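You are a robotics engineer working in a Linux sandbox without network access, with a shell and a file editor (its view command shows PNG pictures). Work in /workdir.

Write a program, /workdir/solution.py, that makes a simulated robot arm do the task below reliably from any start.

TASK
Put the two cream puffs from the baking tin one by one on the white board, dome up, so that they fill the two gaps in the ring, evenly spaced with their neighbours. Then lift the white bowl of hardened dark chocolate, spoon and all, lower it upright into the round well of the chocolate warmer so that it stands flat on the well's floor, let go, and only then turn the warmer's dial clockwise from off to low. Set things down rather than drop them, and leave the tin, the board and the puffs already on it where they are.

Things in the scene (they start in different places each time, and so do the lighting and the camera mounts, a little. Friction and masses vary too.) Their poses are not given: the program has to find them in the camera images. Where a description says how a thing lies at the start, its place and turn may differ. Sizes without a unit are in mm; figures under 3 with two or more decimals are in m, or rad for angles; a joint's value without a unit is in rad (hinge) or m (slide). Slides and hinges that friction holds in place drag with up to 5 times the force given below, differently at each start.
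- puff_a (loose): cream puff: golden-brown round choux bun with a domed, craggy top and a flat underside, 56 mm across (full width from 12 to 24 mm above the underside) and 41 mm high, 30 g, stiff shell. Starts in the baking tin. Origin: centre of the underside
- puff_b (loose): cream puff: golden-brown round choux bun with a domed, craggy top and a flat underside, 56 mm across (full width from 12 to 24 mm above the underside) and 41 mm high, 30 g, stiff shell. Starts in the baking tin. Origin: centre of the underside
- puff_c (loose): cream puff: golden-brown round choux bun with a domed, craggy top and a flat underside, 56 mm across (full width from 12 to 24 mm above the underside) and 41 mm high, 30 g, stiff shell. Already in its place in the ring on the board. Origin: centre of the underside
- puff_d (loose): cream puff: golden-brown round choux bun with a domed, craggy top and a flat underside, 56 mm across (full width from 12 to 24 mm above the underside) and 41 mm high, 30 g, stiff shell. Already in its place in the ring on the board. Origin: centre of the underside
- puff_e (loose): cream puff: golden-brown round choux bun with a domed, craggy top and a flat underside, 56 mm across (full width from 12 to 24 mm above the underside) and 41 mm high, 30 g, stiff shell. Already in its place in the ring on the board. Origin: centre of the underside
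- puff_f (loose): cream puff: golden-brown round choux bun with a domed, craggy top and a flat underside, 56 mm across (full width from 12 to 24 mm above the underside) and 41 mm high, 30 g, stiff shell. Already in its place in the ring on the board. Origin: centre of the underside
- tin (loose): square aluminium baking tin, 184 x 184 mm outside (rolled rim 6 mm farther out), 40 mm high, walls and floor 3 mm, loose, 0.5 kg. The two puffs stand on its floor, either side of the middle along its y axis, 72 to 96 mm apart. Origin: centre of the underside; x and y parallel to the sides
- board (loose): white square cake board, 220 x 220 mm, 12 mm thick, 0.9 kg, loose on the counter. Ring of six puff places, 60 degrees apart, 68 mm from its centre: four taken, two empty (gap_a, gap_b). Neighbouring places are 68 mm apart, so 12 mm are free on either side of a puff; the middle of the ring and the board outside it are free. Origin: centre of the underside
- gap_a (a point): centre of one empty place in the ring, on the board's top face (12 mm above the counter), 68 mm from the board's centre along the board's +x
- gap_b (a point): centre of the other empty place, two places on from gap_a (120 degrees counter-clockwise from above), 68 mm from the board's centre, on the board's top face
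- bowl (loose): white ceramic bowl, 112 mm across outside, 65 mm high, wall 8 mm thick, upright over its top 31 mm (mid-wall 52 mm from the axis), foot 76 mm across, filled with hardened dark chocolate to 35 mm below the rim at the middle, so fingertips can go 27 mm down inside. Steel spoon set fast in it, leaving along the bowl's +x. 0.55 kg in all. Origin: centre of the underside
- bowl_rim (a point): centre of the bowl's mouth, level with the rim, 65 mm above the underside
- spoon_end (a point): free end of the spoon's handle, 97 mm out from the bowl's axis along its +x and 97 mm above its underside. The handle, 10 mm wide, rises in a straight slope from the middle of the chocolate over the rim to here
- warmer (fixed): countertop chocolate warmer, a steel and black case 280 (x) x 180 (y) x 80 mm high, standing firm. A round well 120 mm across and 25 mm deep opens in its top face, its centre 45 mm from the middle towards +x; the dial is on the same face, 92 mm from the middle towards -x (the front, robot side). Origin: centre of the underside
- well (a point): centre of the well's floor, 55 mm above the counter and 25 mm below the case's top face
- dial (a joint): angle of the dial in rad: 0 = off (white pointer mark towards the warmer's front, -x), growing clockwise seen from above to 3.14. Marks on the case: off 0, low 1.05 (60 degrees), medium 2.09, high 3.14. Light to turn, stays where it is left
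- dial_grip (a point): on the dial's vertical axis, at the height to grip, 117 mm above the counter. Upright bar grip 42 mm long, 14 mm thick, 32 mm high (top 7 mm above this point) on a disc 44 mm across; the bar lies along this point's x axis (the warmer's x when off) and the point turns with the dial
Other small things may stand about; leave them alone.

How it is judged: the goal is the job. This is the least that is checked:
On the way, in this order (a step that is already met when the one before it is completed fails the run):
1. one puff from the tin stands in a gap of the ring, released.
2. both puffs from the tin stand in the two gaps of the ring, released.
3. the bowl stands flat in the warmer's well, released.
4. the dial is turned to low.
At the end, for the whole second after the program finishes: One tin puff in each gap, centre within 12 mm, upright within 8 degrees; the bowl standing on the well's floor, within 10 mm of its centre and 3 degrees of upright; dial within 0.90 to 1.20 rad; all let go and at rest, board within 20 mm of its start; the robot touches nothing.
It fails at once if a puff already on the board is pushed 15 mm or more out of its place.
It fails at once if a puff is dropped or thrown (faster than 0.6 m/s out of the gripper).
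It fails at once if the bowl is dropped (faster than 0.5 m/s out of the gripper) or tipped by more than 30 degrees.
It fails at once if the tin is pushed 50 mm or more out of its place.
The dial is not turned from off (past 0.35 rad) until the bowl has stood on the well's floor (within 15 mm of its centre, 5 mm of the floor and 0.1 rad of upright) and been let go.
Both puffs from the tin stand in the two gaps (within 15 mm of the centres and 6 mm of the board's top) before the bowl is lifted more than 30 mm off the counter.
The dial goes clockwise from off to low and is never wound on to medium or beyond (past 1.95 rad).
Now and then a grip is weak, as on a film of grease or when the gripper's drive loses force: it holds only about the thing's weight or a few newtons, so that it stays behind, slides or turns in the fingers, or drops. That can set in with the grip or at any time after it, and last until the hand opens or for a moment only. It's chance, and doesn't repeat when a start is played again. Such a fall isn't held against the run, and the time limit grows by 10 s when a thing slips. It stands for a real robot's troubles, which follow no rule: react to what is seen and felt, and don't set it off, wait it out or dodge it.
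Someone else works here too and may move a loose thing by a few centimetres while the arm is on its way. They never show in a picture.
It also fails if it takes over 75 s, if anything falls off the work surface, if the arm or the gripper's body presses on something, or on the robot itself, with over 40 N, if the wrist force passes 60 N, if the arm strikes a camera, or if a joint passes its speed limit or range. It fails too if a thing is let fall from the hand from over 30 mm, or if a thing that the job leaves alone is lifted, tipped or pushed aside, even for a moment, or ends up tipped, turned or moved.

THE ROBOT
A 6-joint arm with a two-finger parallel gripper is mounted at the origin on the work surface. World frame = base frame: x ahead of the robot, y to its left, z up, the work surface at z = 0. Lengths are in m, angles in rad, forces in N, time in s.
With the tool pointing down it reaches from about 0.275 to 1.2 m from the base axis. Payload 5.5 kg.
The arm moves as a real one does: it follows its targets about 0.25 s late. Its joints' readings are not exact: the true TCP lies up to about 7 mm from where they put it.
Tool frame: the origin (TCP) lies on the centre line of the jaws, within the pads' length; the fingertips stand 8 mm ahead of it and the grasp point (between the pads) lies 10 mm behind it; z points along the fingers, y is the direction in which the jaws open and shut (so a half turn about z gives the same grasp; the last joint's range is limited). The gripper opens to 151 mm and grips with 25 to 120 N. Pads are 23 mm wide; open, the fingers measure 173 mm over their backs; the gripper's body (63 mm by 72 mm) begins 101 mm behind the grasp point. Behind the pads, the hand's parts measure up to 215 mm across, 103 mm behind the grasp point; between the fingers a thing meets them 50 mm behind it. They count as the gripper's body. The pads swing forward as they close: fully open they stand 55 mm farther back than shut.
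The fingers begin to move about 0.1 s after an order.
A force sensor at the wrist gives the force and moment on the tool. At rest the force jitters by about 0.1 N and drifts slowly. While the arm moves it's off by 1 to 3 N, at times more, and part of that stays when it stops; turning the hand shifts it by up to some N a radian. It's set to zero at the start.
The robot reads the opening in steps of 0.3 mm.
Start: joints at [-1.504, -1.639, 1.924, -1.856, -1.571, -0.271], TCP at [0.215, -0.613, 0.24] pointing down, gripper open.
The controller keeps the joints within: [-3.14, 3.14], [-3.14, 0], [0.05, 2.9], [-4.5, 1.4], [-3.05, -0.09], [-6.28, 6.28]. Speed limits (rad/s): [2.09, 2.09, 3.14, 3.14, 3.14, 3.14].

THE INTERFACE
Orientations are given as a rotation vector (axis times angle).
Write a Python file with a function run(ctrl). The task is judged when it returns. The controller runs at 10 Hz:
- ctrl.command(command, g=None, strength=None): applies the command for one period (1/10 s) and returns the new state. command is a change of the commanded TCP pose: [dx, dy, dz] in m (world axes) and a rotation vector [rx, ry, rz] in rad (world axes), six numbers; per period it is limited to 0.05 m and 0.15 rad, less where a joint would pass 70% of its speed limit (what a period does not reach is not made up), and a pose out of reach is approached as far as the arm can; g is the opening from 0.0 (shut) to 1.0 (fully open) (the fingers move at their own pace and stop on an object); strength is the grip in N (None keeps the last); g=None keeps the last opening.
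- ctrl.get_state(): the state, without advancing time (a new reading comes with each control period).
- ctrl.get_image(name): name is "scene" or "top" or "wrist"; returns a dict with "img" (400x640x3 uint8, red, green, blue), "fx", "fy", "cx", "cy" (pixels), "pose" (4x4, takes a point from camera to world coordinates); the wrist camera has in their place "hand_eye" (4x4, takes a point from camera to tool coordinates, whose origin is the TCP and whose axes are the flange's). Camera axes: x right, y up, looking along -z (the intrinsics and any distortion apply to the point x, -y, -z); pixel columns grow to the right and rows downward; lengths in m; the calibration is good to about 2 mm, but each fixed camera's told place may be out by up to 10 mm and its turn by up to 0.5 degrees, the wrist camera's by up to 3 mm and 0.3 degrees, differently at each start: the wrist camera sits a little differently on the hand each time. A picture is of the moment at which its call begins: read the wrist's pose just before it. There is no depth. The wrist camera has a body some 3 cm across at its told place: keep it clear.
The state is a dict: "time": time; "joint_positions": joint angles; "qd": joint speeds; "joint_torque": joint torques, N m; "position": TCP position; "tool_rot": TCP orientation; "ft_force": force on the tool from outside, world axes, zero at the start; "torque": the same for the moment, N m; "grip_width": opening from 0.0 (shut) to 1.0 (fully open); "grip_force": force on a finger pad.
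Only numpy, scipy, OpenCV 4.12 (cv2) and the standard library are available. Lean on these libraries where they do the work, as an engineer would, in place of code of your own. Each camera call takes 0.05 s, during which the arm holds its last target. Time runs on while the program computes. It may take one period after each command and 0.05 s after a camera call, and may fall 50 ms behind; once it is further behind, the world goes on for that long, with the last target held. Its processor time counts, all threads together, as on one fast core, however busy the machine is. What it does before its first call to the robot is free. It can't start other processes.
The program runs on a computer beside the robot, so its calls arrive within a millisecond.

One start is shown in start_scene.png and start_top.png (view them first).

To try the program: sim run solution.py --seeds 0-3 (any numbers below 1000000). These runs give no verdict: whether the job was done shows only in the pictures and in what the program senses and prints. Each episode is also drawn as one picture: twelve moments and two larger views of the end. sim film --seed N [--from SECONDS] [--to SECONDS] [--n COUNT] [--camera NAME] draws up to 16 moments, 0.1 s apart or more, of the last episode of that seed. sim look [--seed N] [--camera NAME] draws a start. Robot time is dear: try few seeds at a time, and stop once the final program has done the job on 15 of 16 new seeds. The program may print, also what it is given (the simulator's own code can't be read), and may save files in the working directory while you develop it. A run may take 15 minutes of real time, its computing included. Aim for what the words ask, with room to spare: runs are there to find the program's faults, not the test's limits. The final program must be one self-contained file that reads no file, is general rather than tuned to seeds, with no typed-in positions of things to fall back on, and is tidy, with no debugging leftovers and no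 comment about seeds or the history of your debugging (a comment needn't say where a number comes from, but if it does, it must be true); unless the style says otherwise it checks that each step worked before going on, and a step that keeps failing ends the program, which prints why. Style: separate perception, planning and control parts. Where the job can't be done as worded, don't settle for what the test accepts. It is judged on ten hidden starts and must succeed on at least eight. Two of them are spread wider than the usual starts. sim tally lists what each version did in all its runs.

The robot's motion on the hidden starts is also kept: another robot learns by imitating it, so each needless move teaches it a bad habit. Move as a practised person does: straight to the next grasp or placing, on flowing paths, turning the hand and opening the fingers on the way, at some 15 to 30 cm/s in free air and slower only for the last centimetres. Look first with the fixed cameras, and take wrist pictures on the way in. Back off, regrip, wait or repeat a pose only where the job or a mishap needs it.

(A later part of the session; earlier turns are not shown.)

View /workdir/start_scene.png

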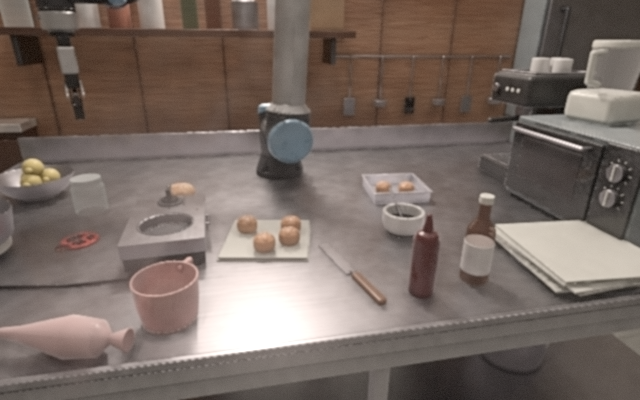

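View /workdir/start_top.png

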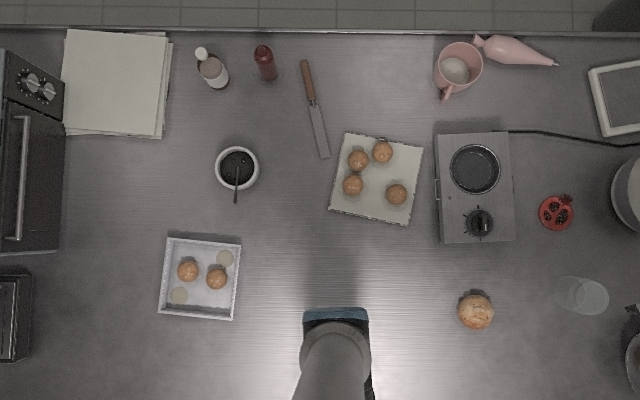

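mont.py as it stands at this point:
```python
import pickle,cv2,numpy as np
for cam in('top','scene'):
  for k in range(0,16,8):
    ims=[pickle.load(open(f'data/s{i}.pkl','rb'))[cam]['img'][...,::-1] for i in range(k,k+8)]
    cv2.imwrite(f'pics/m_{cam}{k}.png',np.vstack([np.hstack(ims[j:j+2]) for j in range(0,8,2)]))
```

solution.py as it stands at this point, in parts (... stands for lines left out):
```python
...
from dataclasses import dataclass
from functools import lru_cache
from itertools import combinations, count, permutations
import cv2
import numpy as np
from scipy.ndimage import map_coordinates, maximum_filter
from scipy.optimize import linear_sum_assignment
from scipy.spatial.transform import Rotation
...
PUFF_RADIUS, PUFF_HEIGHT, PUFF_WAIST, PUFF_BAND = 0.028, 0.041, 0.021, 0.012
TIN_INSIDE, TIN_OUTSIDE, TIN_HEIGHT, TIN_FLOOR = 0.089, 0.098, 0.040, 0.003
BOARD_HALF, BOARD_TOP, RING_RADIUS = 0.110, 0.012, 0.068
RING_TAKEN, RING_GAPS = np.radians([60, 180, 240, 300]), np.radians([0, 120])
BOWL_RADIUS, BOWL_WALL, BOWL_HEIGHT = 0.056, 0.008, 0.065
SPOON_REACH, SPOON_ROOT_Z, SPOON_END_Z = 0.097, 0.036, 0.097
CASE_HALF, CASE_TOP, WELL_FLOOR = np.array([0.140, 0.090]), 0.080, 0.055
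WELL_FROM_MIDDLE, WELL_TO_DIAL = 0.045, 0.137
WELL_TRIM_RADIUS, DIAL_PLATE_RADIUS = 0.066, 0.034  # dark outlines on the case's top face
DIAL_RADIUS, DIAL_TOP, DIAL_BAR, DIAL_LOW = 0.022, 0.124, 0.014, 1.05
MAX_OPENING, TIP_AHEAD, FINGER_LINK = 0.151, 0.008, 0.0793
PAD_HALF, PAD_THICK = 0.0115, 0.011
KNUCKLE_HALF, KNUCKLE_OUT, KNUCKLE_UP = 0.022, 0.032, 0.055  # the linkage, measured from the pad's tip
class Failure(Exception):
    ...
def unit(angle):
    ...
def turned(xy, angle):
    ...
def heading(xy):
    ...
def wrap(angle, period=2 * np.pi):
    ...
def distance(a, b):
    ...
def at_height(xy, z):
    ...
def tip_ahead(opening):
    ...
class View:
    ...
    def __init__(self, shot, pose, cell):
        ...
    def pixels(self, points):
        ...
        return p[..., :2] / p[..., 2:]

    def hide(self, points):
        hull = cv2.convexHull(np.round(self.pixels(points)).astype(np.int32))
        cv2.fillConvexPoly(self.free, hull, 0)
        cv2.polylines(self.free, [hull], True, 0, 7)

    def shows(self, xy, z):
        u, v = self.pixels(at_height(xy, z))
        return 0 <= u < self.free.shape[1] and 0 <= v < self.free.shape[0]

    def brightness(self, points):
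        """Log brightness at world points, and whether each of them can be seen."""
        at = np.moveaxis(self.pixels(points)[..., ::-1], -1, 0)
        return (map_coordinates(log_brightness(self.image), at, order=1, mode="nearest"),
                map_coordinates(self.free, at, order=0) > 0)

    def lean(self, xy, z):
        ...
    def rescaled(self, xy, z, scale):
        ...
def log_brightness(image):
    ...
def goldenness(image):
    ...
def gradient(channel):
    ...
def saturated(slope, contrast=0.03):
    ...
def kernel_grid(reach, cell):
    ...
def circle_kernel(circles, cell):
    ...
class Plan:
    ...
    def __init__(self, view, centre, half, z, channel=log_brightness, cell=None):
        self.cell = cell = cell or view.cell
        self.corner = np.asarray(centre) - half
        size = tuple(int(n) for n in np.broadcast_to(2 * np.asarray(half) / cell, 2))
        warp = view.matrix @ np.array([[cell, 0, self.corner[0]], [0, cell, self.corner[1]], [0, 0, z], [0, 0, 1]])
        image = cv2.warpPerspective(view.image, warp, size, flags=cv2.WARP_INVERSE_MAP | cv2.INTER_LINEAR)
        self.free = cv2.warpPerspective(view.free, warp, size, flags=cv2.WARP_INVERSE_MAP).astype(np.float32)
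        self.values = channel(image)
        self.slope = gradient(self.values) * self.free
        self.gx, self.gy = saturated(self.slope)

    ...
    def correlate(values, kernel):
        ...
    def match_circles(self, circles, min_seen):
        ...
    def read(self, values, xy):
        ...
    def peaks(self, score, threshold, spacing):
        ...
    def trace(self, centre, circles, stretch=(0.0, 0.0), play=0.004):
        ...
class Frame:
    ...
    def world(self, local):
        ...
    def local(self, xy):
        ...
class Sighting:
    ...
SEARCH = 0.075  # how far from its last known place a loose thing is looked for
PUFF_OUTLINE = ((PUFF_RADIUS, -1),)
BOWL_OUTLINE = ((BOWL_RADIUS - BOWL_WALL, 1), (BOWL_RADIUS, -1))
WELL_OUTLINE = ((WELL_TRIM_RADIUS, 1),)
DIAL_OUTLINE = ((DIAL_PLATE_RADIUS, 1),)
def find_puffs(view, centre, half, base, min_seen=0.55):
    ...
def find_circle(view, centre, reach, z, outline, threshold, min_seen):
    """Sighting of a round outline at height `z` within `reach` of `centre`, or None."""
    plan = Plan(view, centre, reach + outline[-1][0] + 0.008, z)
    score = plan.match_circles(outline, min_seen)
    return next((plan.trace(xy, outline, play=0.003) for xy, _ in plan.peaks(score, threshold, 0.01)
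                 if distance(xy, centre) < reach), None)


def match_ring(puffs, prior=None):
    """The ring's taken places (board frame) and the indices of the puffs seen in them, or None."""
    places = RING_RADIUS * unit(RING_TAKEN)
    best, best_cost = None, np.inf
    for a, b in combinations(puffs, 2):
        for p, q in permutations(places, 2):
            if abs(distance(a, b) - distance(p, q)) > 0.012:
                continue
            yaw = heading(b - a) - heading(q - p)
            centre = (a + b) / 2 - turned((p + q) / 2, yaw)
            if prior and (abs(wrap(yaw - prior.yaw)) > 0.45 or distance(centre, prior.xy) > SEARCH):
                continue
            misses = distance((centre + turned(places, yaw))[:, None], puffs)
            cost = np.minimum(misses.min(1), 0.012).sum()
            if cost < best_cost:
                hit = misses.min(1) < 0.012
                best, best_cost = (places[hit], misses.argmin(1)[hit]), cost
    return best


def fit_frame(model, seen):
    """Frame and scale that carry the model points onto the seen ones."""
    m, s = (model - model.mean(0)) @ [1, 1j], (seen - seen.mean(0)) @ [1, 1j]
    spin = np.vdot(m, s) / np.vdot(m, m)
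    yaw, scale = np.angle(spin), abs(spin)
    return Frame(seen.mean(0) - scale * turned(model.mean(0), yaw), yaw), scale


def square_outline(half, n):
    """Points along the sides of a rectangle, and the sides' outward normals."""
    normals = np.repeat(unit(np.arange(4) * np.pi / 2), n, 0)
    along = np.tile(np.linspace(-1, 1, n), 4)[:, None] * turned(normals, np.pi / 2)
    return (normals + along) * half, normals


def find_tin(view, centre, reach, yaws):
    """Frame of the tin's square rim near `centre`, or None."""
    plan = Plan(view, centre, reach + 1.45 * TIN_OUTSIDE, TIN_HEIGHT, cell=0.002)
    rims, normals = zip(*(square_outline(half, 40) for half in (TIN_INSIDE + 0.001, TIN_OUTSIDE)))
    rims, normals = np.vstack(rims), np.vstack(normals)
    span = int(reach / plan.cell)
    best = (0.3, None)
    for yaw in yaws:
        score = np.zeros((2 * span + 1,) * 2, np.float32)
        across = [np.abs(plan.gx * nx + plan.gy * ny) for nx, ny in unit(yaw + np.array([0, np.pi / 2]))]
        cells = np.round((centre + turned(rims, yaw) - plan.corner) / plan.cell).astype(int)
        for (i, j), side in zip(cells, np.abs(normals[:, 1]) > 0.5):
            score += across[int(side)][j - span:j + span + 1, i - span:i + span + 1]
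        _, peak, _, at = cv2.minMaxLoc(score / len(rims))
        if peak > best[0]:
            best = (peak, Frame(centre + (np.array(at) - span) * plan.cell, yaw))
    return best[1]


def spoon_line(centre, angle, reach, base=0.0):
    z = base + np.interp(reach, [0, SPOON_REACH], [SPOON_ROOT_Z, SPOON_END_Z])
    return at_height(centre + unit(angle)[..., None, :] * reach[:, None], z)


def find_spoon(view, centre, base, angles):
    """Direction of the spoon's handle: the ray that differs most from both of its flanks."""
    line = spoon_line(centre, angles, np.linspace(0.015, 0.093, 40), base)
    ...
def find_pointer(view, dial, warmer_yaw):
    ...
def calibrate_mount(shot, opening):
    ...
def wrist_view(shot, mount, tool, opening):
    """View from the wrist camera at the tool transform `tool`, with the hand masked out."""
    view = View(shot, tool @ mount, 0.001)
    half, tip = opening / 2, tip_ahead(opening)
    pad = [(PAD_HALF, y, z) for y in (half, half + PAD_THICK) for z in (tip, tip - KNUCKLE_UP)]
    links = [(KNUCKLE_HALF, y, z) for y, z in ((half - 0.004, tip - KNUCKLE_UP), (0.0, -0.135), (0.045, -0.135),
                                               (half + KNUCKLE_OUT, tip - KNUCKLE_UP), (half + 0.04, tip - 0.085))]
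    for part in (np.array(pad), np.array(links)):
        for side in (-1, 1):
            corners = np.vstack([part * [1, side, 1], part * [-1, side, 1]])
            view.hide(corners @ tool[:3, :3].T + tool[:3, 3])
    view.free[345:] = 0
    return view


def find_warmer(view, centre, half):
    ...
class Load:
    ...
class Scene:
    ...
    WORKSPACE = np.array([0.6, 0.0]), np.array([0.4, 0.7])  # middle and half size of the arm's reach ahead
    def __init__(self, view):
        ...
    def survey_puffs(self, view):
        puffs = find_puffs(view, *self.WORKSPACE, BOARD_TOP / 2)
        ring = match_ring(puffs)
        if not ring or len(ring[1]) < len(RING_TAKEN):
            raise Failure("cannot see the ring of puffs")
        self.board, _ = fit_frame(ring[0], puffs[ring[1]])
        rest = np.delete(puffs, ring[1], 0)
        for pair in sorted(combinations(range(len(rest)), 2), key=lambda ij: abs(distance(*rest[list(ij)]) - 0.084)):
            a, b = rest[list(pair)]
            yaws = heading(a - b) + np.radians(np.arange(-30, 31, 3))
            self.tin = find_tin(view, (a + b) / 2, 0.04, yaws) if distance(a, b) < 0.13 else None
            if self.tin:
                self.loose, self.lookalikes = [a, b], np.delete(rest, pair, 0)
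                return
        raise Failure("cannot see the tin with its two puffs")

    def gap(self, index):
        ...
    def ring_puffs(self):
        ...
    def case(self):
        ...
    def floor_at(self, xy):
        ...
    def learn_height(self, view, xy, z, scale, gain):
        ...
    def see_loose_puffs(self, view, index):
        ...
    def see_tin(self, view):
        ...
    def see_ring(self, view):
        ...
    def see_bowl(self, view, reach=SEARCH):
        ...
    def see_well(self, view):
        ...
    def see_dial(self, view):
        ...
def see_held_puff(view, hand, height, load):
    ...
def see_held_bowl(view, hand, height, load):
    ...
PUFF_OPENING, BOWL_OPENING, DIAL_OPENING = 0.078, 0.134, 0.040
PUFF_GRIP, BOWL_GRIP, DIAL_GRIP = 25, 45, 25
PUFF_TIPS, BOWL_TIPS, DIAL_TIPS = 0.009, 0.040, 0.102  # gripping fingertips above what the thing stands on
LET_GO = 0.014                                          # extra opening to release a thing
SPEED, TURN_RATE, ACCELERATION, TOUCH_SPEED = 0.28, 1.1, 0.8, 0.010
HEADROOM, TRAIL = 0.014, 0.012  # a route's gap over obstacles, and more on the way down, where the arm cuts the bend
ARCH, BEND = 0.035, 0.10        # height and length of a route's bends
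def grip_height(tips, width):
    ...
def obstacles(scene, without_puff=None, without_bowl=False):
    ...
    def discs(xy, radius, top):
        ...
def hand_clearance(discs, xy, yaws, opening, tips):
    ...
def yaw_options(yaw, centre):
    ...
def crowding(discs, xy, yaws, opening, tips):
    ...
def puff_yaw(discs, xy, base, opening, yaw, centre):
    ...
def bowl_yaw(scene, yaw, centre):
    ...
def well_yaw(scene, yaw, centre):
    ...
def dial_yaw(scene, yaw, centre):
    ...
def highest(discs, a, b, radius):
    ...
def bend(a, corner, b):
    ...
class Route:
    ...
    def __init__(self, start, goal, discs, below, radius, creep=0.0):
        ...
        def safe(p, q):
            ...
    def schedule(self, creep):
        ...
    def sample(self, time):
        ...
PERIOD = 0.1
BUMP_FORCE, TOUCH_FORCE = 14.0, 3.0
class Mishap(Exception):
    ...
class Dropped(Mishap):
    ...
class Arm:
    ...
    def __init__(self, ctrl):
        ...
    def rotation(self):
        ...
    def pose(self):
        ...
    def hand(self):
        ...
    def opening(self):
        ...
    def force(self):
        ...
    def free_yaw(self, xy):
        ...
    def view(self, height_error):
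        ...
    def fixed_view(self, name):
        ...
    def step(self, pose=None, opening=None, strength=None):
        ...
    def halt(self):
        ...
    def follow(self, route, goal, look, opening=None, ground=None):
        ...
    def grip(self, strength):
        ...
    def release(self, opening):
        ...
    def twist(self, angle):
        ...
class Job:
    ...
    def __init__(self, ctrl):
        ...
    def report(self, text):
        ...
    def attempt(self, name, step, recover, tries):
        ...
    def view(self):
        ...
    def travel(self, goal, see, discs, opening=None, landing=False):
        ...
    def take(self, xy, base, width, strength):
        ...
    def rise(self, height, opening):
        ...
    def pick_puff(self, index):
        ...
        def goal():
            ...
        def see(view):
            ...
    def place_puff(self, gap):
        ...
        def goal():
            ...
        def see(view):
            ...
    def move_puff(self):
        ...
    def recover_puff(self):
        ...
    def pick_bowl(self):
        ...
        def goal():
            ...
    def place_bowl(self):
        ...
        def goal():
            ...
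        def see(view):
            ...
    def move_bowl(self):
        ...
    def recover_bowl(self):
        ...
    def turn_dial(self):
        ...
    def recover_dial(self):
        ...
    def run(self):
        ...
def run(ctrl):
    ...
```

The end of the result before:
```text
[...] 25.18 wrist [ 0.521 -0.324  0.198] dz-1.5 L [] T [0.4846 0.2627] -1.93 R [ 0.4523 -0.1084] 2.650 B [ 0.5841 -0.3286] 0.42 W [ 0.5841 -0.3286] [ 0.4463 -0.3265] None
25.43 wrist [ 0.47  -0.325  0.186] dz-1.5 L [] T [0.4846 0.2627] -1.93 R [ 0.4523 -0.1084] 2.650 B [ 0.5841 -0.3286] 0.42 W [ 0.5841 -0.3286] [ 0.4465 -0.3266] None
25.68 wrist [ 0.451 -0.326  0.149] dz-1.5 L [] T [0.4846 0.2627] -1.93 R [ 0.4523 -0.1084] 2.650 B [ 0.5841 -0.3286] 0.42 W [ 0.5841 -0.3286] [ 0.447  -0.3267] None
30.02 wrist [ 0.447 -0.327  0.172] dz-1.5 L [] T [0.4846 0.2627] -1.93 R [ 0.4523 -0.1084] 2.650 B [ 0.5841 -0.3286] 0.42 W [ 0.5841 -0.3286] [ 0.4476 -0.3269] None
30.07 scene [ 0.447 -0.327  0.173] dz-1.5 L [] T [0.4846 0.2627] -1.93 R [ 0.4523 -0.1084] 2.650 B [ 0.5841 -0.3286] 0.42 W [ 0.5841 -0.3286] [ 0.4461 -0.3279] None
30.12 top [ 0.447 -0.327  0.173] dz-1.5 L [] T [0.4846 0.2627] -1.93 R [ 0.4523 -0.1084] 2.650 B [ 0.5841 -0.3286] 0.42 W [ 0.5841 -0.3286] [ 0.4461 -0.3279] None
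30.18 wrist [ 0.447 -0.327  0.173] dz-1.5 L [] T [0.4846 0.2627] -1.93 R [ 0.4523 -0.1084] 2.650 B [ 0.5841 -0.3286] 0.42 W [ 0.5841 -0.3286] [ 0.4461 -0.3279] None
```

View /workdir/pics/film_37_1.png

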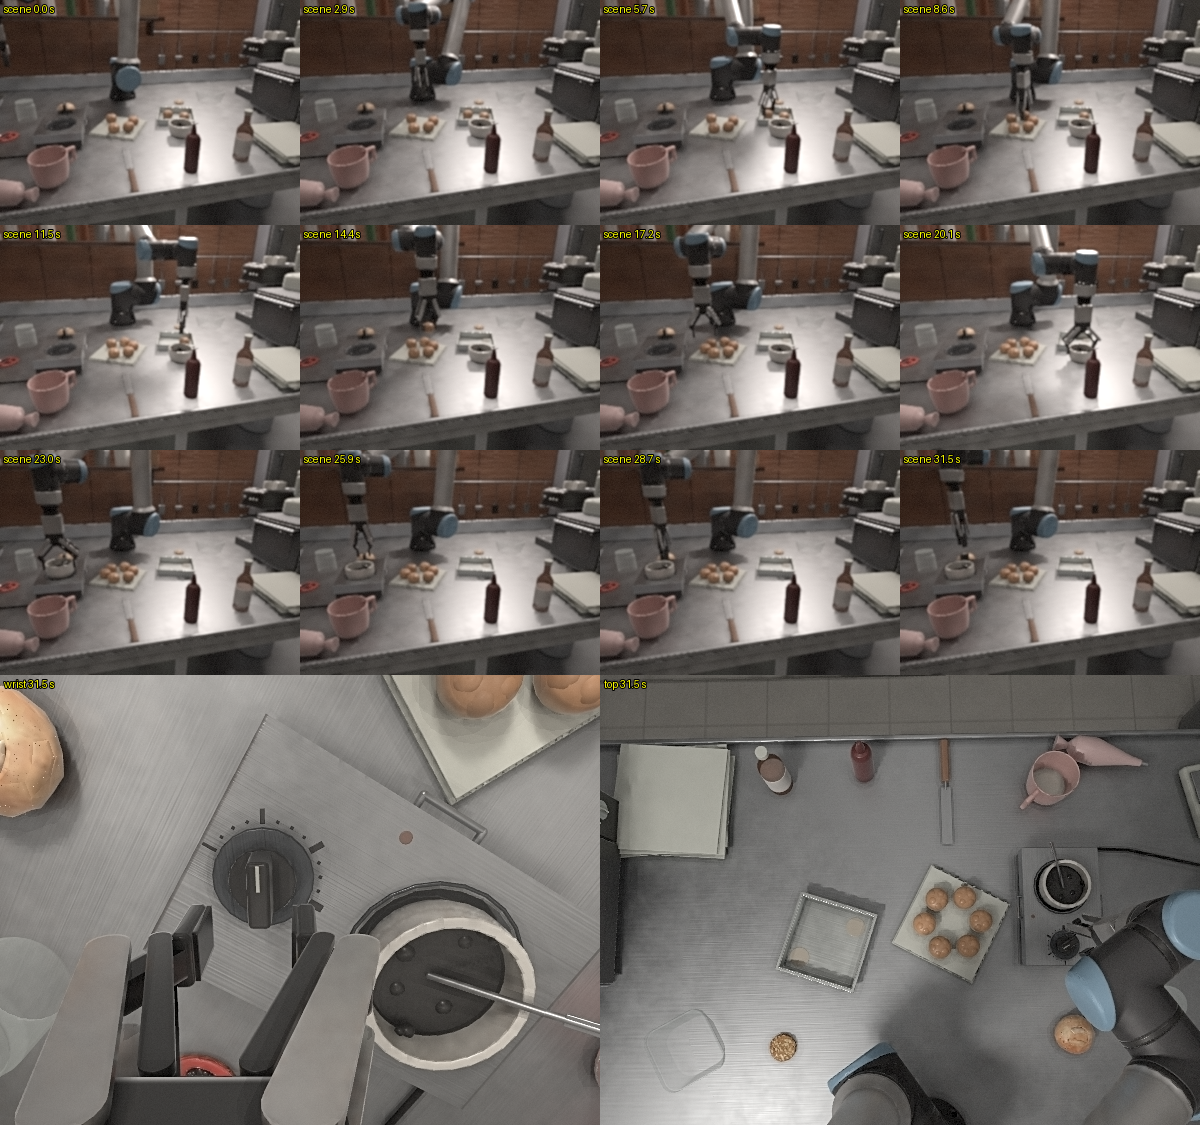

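```bash
cd /workdir; cat > off.py <<'E'
import pickle
from solution import *
np.set_printoptions(precision=4,suppress=True,linewidth=200)
def views(seed):
    log,pics,mount=pickle.load(open(f'data/run{seed}.pkl','rb'))
    for n,s,im,sc,ld in pics:
        if n!='wrist' or not sc: continue
        T=np.eye(4);T[:3,:3]=Rotation.from_rotvec(s['tool_rot']).as_matrix();T[:3,3]=s['position']+[0,0,sc['height_error']]
        yield s,wrist_view(im,mount,T,s['grip_width']*.151),sc,ld
def sheet(ims,n=4,name='a'):
    ims=list(ims)
    while len(ims)%n: ims.append(ims[0]*0)
    cv2.imwrite(f'pics/{name}.png',np.vstack([np.hstack(ims[j:j+n]) for j in range(0,len(ims),n)]))
E
cat > t5.py <<'E'
from off import *
ims=[]
for seed,c,ts in((0,(.43,.293),(3.8,4.05,4.3,6.95,7.6)),(1,(.467,.227),(3.62,3.88,4.12,11.28,11.53,11.78))):
  for s,v,sc,ld in views(seed):
    if min(abs(s['time']-t) for t in ts)>.03: continue
    p=Plan(v,np.array(c),.15,.04,cell=.001)
    a=np.clip((p.values-3)*100,0,255)*(.5+.5*p.free); b=np.clip(np.hypot(*p.slope)*2000,0,255)
    ims.append(np.vstack([a,b]).astype('u1'))
sheet(ims,6)
ims=[]
for s,v,sc,ld in views(1):
    if min(abs(s['time']-t) for t in (9.57,16.52))<.03:
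        o=v.image[...,::-1].copy();o[v.free==0,1]=160;ims.append(o)
        p=Plan(v,s['position'][:2],.06,.033,goldenness,.0015); print([(a-s['position'][:2],b) for a,b in p.peaks(p.match_circles(PUFF_OUTLINE,.3),.3,.028)])
sheet(ims,2,'b')
E
python3 t5.py
```

View /workdir/pics/a.png

View /workdir/pics/b.png

```text
[(array([-0.0003, -0.0007]), np.float32(0.9491968)), (array([0.0525, 0.0323]), np.float32(0.7020369))]
[(array([-0.0004, -0.0004]), np.float32(0.96227986))]
```

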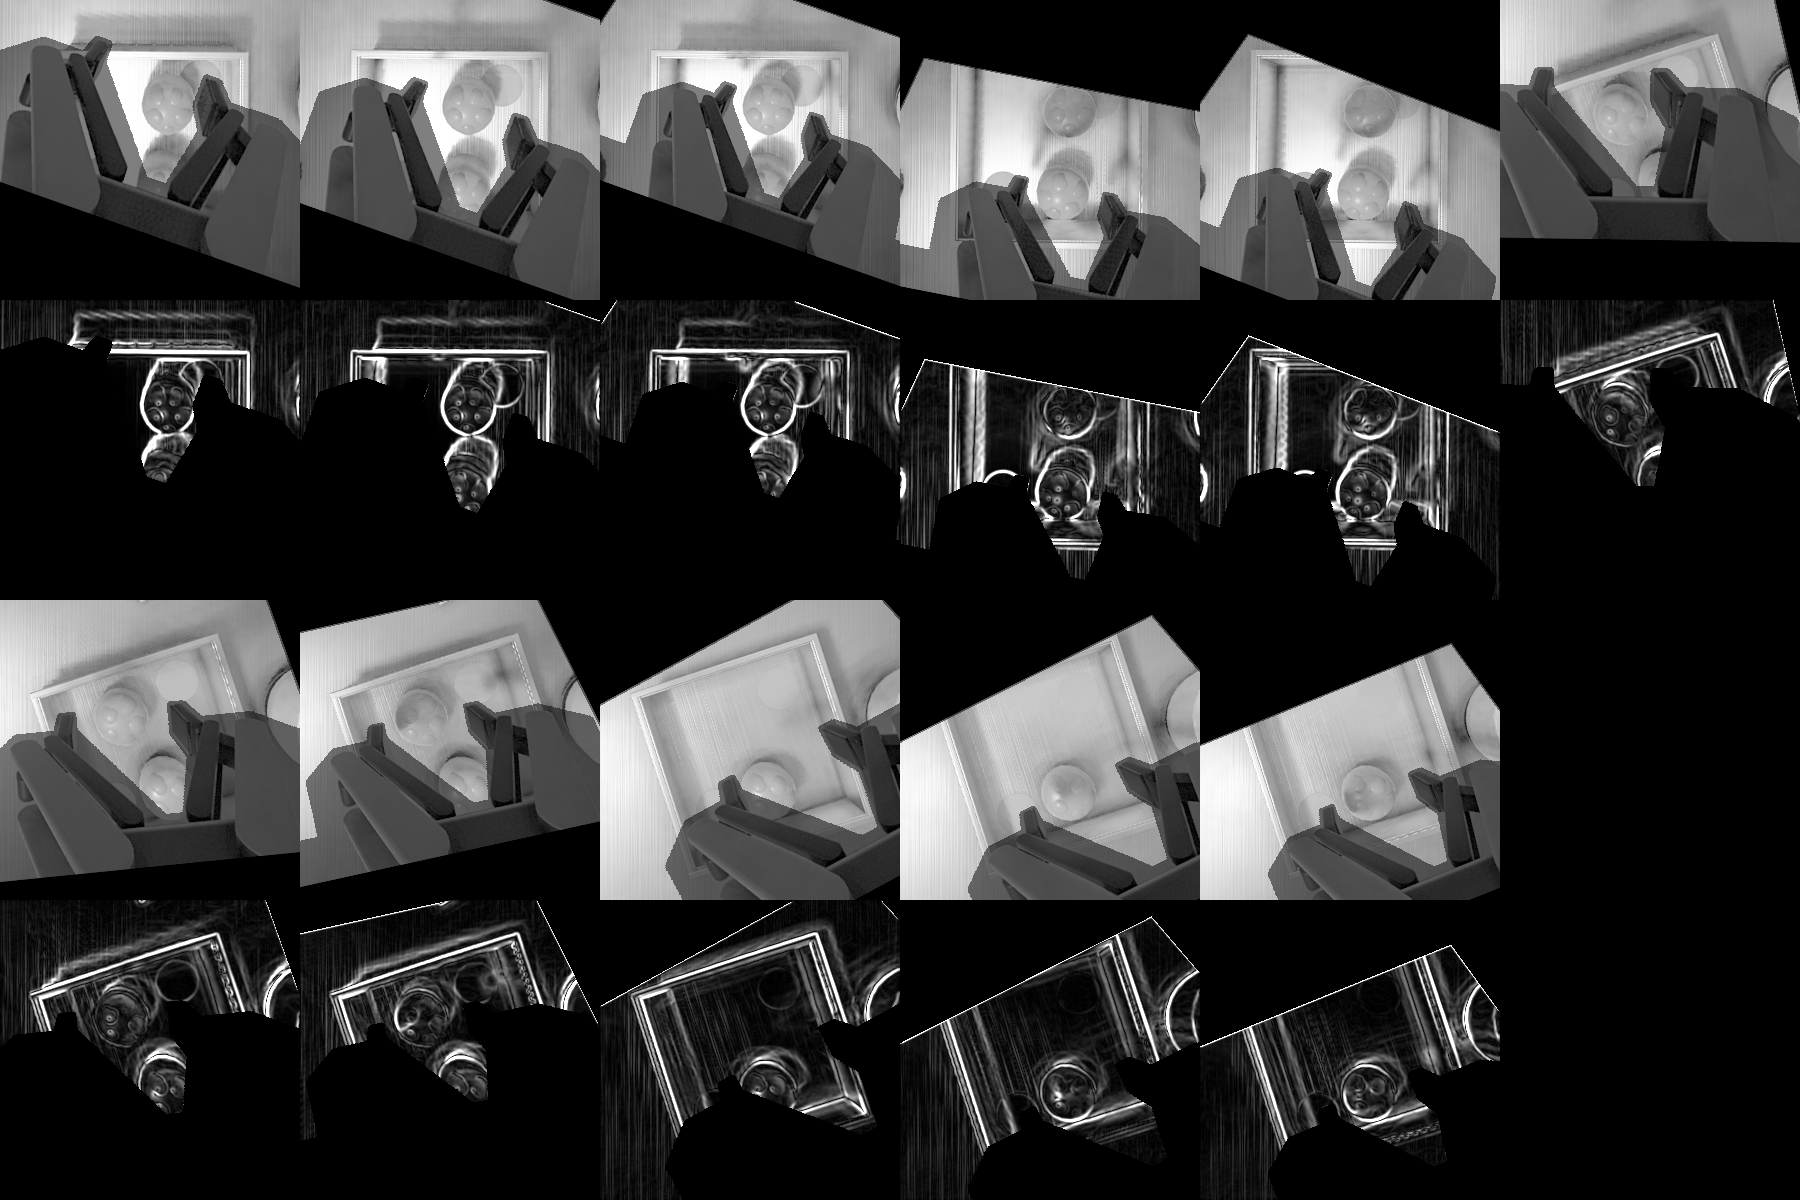

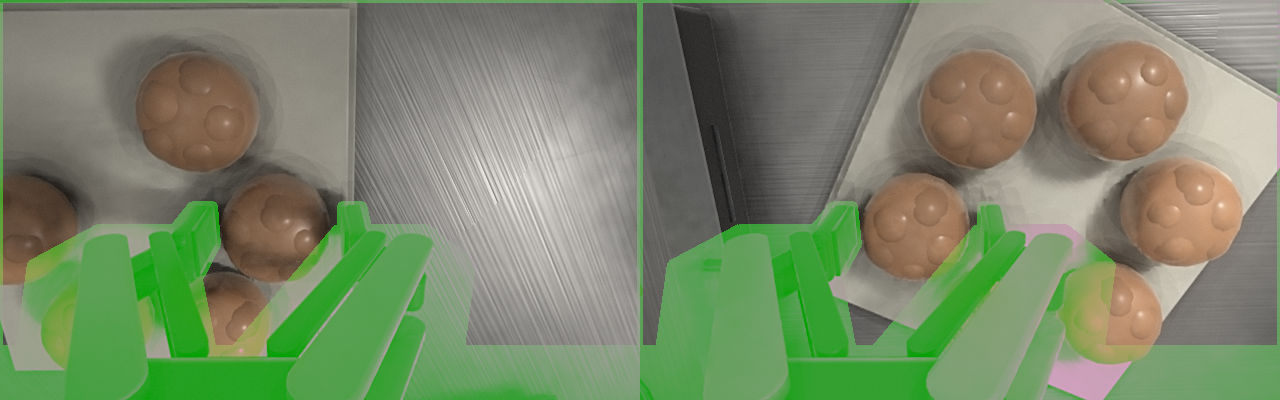

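```bash
cd /workdir; python3 - <<'E'
s=open('solution.py').read()
def rep(a,b):
    global s
    assert s.count(a)>=1,a
    s=s.replace(a,b)
def cut(a,b,new):
    global s
    i=s.index(a);j=s.index(b,i); s=s[:i]+new+s[j:]
rep("flags=cv2.WARP_INVERSE_MAP | cv2.INTER_LINEAR)","flags=cv2.WARP_INVERSE_MAP | cv2.INTER_LINEAR,\n                                    borderMode=cv2.BORDER_REPLICATE)")
rep("(half + 0.04, tip - 0.085)","(half + 0.03, tip - 0.075)")
cut("    def shows(","    def brightness",'''    def shows(self, xy, z):
        """Whether points lie in the picture and clear of the hand."""
        at = np.moveaxis(self.pixels(at_height(np.atleast_2d(xy), z))[..., ::-1], -1, 0)
        return map_coordinates(self.free, at, order=0) > 0

''')
cut("def match_ring(","def fit_frame",'''def match_ring(view, puffs, angles, prior=None):
    """Which puff stands in each of the ring's places at `angles` (-1 for none), or None if no ring fits.

    Places in plain sight without a puff count against a fit, which tells it from its shifted copies.
    """
    places = RING_RADIUS * unit(angles)
    best, best_cost = None, np.inf
    for a, b in combinations(puffs, 2):
        for p, q in permutations(places, 2):
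            if abs(distance(a, b) - distance(p, q)) > 0.012:
                continue
            yaw = heading(b - a) - heading(q - p)
            frame = Frame((a + b) / 2 - turned((p + q) / 2, yaw), yaw)
            moved = distance(frame.xy, prior.xy) if prior else 0.0
            if prior and (abs(wrap(yaw - prior.yaw)) > 0.45 or moved > SEARCH):
                continue
            misses = distance(frame.world(places)[:, None], puffs)
            hit = misses.min(1) < 0.012
            missing = view.shows(frame.world(places), BOARD_TOP + PUFF_WAIST) & ~hit
            cost = 0.7 * missing.sum() - hit.sum() + 20 * (misses.min(1)[hit].mean() + moved)
            if cost < best_cost:
                best, best_cost = np.where(hit, misses.argmin(1), -1), cost
    return best


''')
cut("def find_tin(","def spoon_line",'''def find_tin(view, centre, reach, yaws):
    """Frame of the tin's square rim near `centre`, or None unless both pairs of its sides show."""
    plan = Plan(view, centre, reach + 1.45 * TIN_OUTSIDE, TIN_HEIGHT, cell=0.002)
    gx, gy = saturated(plan.slope, 0.08)
    rims, normals = map(np.vstack, zip(*(square_outline(half, 30) for half in (TIN_INSIDE + 0.002, TIN_OUTSIDE))))
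    span = int(reach / plan.cell)
    best = (0.3, None)
    for yaw in yaws:
        cells = np.round((centre + turned(rims, yaw) - plan.corner) / plan.cell).astype(int)
        scores = []
        for axis, (nx, ny) in enumerate(unit(yaw + np.array([0, np.pi / 2]))):
            layers = np.stack([np.abs(gx * nx + gy * ny), plan.free])
            sides = cells[np.abs(normals[:, axis]) > 0.5]
            edge, seen = sum(layers[:, j - span:j + span + 1, i - span:i + span + 1] for i, j in sides) / len(sides)
            scores.append(edge / np.maximum(seen, 0.3))
        _, peak, _, at = cv2.minMaxLoc(np.sqrt(scores[0] * scores[1]))
        if peak > best[0]:
            best = (peak, Frame(centre + (np.array(at) - span) * plan.cell, yaw))
    return best[1]


''')
rep('''        ring = match_ring(puffs)
        if not ring or len(ring[1]) < len(RING_TAKEN):
            raise Failure("cannot see the ring of puffs")
        self.board, _ = fit_frame(ring[0], puffs[ring[1]])
        rest = np.delete(puffs, ring[1], 0)''','''        members = match_ring(view, puffs, RING_TAKEN)
        if members is None or members.min() < 0:
            raise Failure("cannot see the ring of puffs")
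        self.board, _ = fit_frame(RING_RADIUS * unit(RING_TAKEN), puffs[members])
        rest = np.delete(puffs, members, 0)''')
open('solution.py','w').write(s)
E
cat > t6.py <<'E'
from off import *
import solution,time
for seed,c,y in((0,(.43,.293),-1.56),(1,(.467,.227),-1.88)):
  for s,v,sc,ld in views(seed):
    if ld:
        h=Frame(s['position'][:2],0); z=s['position'][2]+sc['height_error']-ld['below']+PUFF_WAIST
        if ld['width']>.08: continue
        p=Plan(v,h.xy,.05,z,goldenness,.001); xy=p.peaks(p.match_circles(PUFF_OUTLINE,.35),.6,.028)[0][0]
        print('  held',round(s['time'],2),p.trace(xy,PUFF_OUTLINE,v.lean(xy,z)*.006,.004),xy-h.xy); continue
    if distance(s['position'][:2],c)>.2: continue
    t=time.process_time()
    print(round(s['time'],2),find_tin(v,np.array(c)+.015,.05,y+np.radians([-3,0,3])),round(time.process_time()-t,3))
C=np.array([.6,0]);H=np.array([.4,.7])
for i in range(16):
    d=pickle.load(open(f'data/s{i}.pkl','rb')); v=View(d['top'],d['top']['pose'],.002); sc=Scene(v); print(i,sc.tin.local(np.array(sc.loose)).ravel(),len(sc.lookalikes))
E
python3 t6.py
```

```text
3.55 Frame(xy=array([0.483, 0.29 ]), yaw=np.float64(-1.56)) 0.015
3.8 Frame(xy=array([0.435, 0.288]), yaw=np.float64(-1.56)) 0.011
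4.05 Frame(xy=array([0.435, 0.292]), yaw=np.float64(-1.56)) 0.011
4.3 Frame(xy=array([0.427, 0.292]), yaw=np.float64(-1.56)) 0.012
5.55 Frame(xy=array([0.427, 0.292]), yaw=np.float64(-1.56)) 0.009
6.2 Frame(xy=array([0.427, 0.292]), yaw=np.float64(-1.56)) 0.011
6.45 Frame(xy=array([0.427, 0.292]), yaw=np.float64(-1.56)) 0.011
6.7 Frame(xy=array([0.427, 0.294]), yaw=np.float64(-1.56)) 0.011
6.95 Frame(xy=array([0.427, 0.26 ]), yaw=np.float64(-1.61235987755983)) 0.011
7.6 Frame(xy=array([0.427, 0.294]), yaw=np.float64(-1.56)) 0.011
7.85 Frame(xy=array([0.427, 0.288]), yaw=np.float64(-1.56)) 0.01
8.1 Frame(xy=array([0.427, 0.292]), yaw=np.float64(-1.56)) 0.011
8.35 Frame(xy=array([0.427, 0.284]), yaw=np.float64(-1.56)) 0.011
8.6 Frame(xy=array([0.427, 0.292]), yaw=np.float64(-1.56)) 0.011
8.85 Frame(xy=array([0.427, 0.29 ]), yaw=np.float64(-1.56)) 0.011
9.5 Frame(xy=array([0.425, 0.29 ]), yaw=np.float64(-1.56)) 0.008
3.38 Frame(xy=array([0.486, 0.196]), yaw=np.float64(-1.9323598775598299)) 0.012
3.62 Frame(xy=array([0.492, 0.218]), yaw=np.float64(-1.9323598775598299)) 0.011
3.88 Frame(xy=array([0.47 , 0.224]), yaw=np.float64(-1.88)) 0.011
4.12 Frame(xy=array([0.472, 0.232]), yaw=np.float64(-1.88)) 0.01
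4.78 Frame(xy=array([0.472, 0.232]), yaw=np.float64(-1.88)) 0.012
5.03 Frame(xy=array([0.476, 0.224]), yaw=np.float64(-1.88)) 0.011
5.28 Frame(xy=array([0.47 , 0.232]), yaw=np.float64(-1.88)) 0.011
5.53 Frame(xy=array([0.47 , 0.232]), yaw=np.float64(-1.88)) 0.011
  held 7.38 Sighting(xy=array([0.4414, 0.1169]), scale=np.float64(0.9865018669318282), seen=np.float64(0.4305555555555556)) [ 0.0006 -0.    ]
  held 7.62 Sighting(xy=array([0.4431, 0.0511]), scale=np.float64(0.9752536258007577), seen=np.float64(0.4444444444444444)) [0.0007 0.0002]
  held 7.88 Sighting(xy=array([ 0.449 , -0.0119]), scale=np.float64(0.9774433667317047), seen=np.float64(0.4305555555555556)) [0.0012 0.    ]
  held 8.12 Sighting(xy=array([ 0.4488, -0.0368]), scale=np.float64(0.9377121407552307), seen=np.float64(0.4444444444444444)) [-0.0007 -0.0011]
11.03 Frame(xy=array([0.474, 0.23 ]), yaw=np.float64(-1.88)) 0.012
11.28 Frame(xy=array([0.474, 0.224]), yaw=np.float64(-1.88)) 0.011
11.53 Frame(xy=array([0.468, 0.206]), yaw=np.float64(-1.82764012244017)) 0.012
11.78 Frame(xy=array([0.466, 0.208]), yaw=np.float64(-1.88)) 0.012
  held 14.43 Sighting(xy=array([ 0.5093, -0.0317]), scale=np.float64(0.9318405163027961), seen=np.float64(0.4166666666666667)) [ 0.002  -0.0003]
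  held 14.68 Sighting(xy=array([ 0.5135, -0.0919]), scale=np.float64(1.0303759866728843), seen=np.float64(0.4444444444444444)) [-0.0021 -0.0006]
  held 14.93 Sighting(xy=array([ 0.5134, -0.1307]), scale=np.float64(0.9664664127638793), seen=np.float64(0.4305555555555556)) [-0.0017 -0.0004]
  held 15.18 Sighting(xy=array([ 0.513 , -0.1387]), scale=np.float64(0.9656712982192591), seen=np.float64(0.4444444444444444)) [-0.001  -0.0004]
18.18 Frame(xy=array([0.462, 0.214]), yaw=np.float64(-1.88)) 0.01
18.43 Frame(xy=array([0.462, 0.212]), yaw=np.float64(-1.88)) 0.011
18.68 Frame(xy=array([0.464, 0.218]), yaw=np.float64(-1.88)) 0.011
18.93 Frame(xy=array([0.464, 0.218]), yaw=np.float64(-1.88)) 0.011
19.18 Frame(xy=array([0.464, 0.216]), yaw=np.float64(-1.88)) 0.011
0 [ 0.0383  0.0204 -0.05    0.0157] 3
1 [ 0.0338 -0.0193 -0.0542  0.0043] 3
2 [ 0.0483 -0.0199 -0.0424 -0.0199] 4
3 [ 0.0408 -0.0083 -0.0485  0.0059] 3
4 [ 0.0396 -0.004  -0.0358 -0.004 ] 3
5 [ 0.0396 -0.0065 -0.0433  0.0022] 3
6 [ 0.0391  0.0103 -0.0468 -0.008 ] 2
7 [ 0.0376  0.0191 -0.0483  0.0055] 3
8 [ 0.0401 -0.002  -0.0388 -0.0145] 1
9 [ 0.0454  0.002  -0.0389  0.0109] 3
10 [ 0.0419 -0.0163 -0.0463 -0.0117] 2
11 [ 0.0474  0.0065 -0.0451 -0.0183] 2
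12 [ 0.0426  0.0071 -0.0483  0.0166] 3
13 [ 0.0429 -0.0021 -0.0456  0.0072] 2
14 [ 0.0375  0.0062 -0.0496  0.0016] 4
15 [ 0.0414 -0.0003 -0.0454 -0.0003] 3
```

```bash
cd /workdir; python3 - <<'E'
s=open('solution.py').read()
def cut(a,b,new):
    global s
    i=s.index(a);j=s.index(b,i); s=s[:i]+new+s[j:]
cut("def find_tin(","def spoon_line",'''def find_tin(view, centre, reach, yaws):
    """Frame of the tin's bright square rim near `centre`, or None unless both pairs of its sides show."""
    plan = Plan(view, centre, reach + 1.45 * TIN_OUTSIDE, TIN_HEIGHT, cell=0.002)
    rim, normals = square_outline((TIN_INSIDE + TIN_OUTSIDE) / 2, 30)
    span, size = int(reach / plan.cell), plan.values.shape[::-1]
    values = cv2.GaussianBlur(plan.values, (0, 0), 0.9)
    best = (0.3, None)
    for yaw in yaws:
        cells = np.round((centre + turned(rim, yaw) - plan.corner) / plan.cell).astype(int)
        scores = []
        for axis, across in enumerate(unit(yaw + np.array([0, np.pi / 2])) * 0.006 / plan.cell):
            flanks = [cv2.warpAffine(values, np.c_[np.eye(2), side * across], size) for side in (-1, 1)]
            layers = np.stack([np.tanh((values - np.maximum(*flanks)) / 0.08) * plan.free, plan.free])
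            sides = cells[np.abs(normals[:, axis]) > 0.5]
            ridge, seen = sum(layers[:, j - span:j + span + 1, i - span:i + span + 1] for i, j in sides) / len(sides)
            scores.append(ridge / np.maximum(seen, 0.25))
        _, peak, _, at = cv2.minMaxLoc(np.minimum(*scores) + 0.2 * np.maximum(*scores))
        if peak > best[0]:
            best = (peak, Frame(centre + (np.array(at) - span) * plan.cell, yaw))
    print('   ',round(best[0],2),end=' ')
    return best[1]


''')
open('solution.py','w').write(s)
E
python3 t6.py | grep -v held
```

```text
    0.3 3.55 None 0.015
    0.49 3.8 Frame(xy=array([0.429, 0.292]), yaw=np.float64(-1.56)) 0.013
    0.35 4.05 Frame(xy=array([0.423, 0.292]), yaw=np.float64(-1.56)) 0.011
    0.32 4.3 Frame(xy=array([0.423, 0.292]), yaw=np.float64(-1.56)) 0.01
    0.3 5.55 None 0.01
    0.48 6.2 Frame(xy=array([0.425, 0.292]), yaw=np.float64(-1.56)) 0.01
    0.52 6.45 Frame(xy=array([0.425, 0.292]), yaw=np.float64(-1.56)) 0.01
    0.44 6.7 Frame(xy=array([0.425, 0.294]), yaw=np.float64(-1.56)) 0.01
    0.3 6.95 None 0.01
    0.3 7.6 None 0.01
    0.3 7.85 None 0.01
    0.3 8.1 None 0.01
    0.3 8.35 None 0.01
    0.3 8.6 None 0.01
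    0.49 8.85 Frame(xy=array([0.427, 0.294]), yaw=np.float64(-1.56)) 0.011
    0.71 9.5 Frame(xy=array([0.425, 0.292]), yaw=np.float64(-1.56)) 0.011
    0.4 3.38 Frame(xy=array([0.496, 0.224]), yaw=np.float64(-1.88)) 0.011
    0.63 3.62 Frame(xy=array([0.468, 0.232]), yaw=np.float64(-1.88)) 0.01
    0.71 3.88 Frame(xy=array([0.468, 0.232]), yaw=np.float64(-1.88)) 0.01
    0.65 4.12 Frame(xy=array([0.468, 0.232]), yaw=np.float64(-1.88)) 0.01
    0.69 4.78 Frame(xy=array([0.468, 0.232]), yaw=np.float64(-1.88)) 0.01
    0.83 5.03 Frame(xy=array([0.468, 0.232]), yaw=np.float64(-1.88)) 0.01
    0.91 5.28 Frame(xy=array([0.468, 0.234]), yaw=np.float64(-1.88)) 0.011
    0.91 5.53 Frame(xy=array([0.468, 0.234]), yaw=np.float64(-1.88)) 0.011
    0.8 11.03 Frame(xy=array([0.468, 0.232]), yaw=np.float64(-1.88)) 0.011
    0.81 11.28 Frame(xy=array([0.468, 0.232]), yaw=np.float64(-1.88)) 0.011
    0.3 11.53 None 0.01
    0.3 11.78 None 0.01
    0.36 18.18 Frame(xy=array([0.468, 0.23 ]), yaw=np.float64(-1.88)) 0.009
    0.68 18.43 Frame(xy=array([0.466, 0.232]), yaw=np.float64(-1.88)) 0.009
    0.75 18.68 Frame(xy=array([0.47 , 0.232]), yaw=np.float64(-1.88)) 0.01
    0.51 18.93 Frame(xy=array([0.468, 0.234]), yaw=np.float64(-1.88)) 0.01
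    0.44 19.18 Frame(xy=array([0.47 , 0.234]), yaw=np.float64(-1.88)) 0.011
    1.01 0 [ 0.0383  0.0204 -0.05    0.0157] 3
    0.97 1 [ 0.042  -0.0187 -0.046   0.0049] 3
    0.89 2 [ 0.0483 -0.0199 -0.0424 -0.0199] 4
    0.99 3 [ 0.0408 -0.0083 -0.0485  0.0059] 3
    0.62 4 [ 0.0377 -0.     -0.0377  0.    ] 3
    1.02 5 [ 0.0381 -0.0146 -0.0448 -0.0059] 3
    0.91 6 [ 0.0391  0.0103 -0.0468 -0.008 ] 2
    1.06 7 [ 0.0376  0.0191 -0.0483  0.0055] 3
    1.03 8 [ 0.0401 -0.002  -0.0388 -0.0145] 1
    0.94 9 [ 0.0474  0.0023 -0.037   0.0111] 3
    0.78 10 [ 0.0399 -0.0203 -0.0483 -0.0156] 2
    0.97 11 [ 0.047   0.0085 -0.0455 -0.0163] 2
    0.83 12 [ 0.0446  0.0072 -0.0463  0.0167] 3
    0.78 13 [ 0.0449 -0.0027 -0.0437  0.0066] 2
    1.06 14 [ 0.0395  0.0062 -0.0476  0.0017] 4
    1.07 15 [ 0.0414 -0.0003 -0.0454 -0.0003] 3
```

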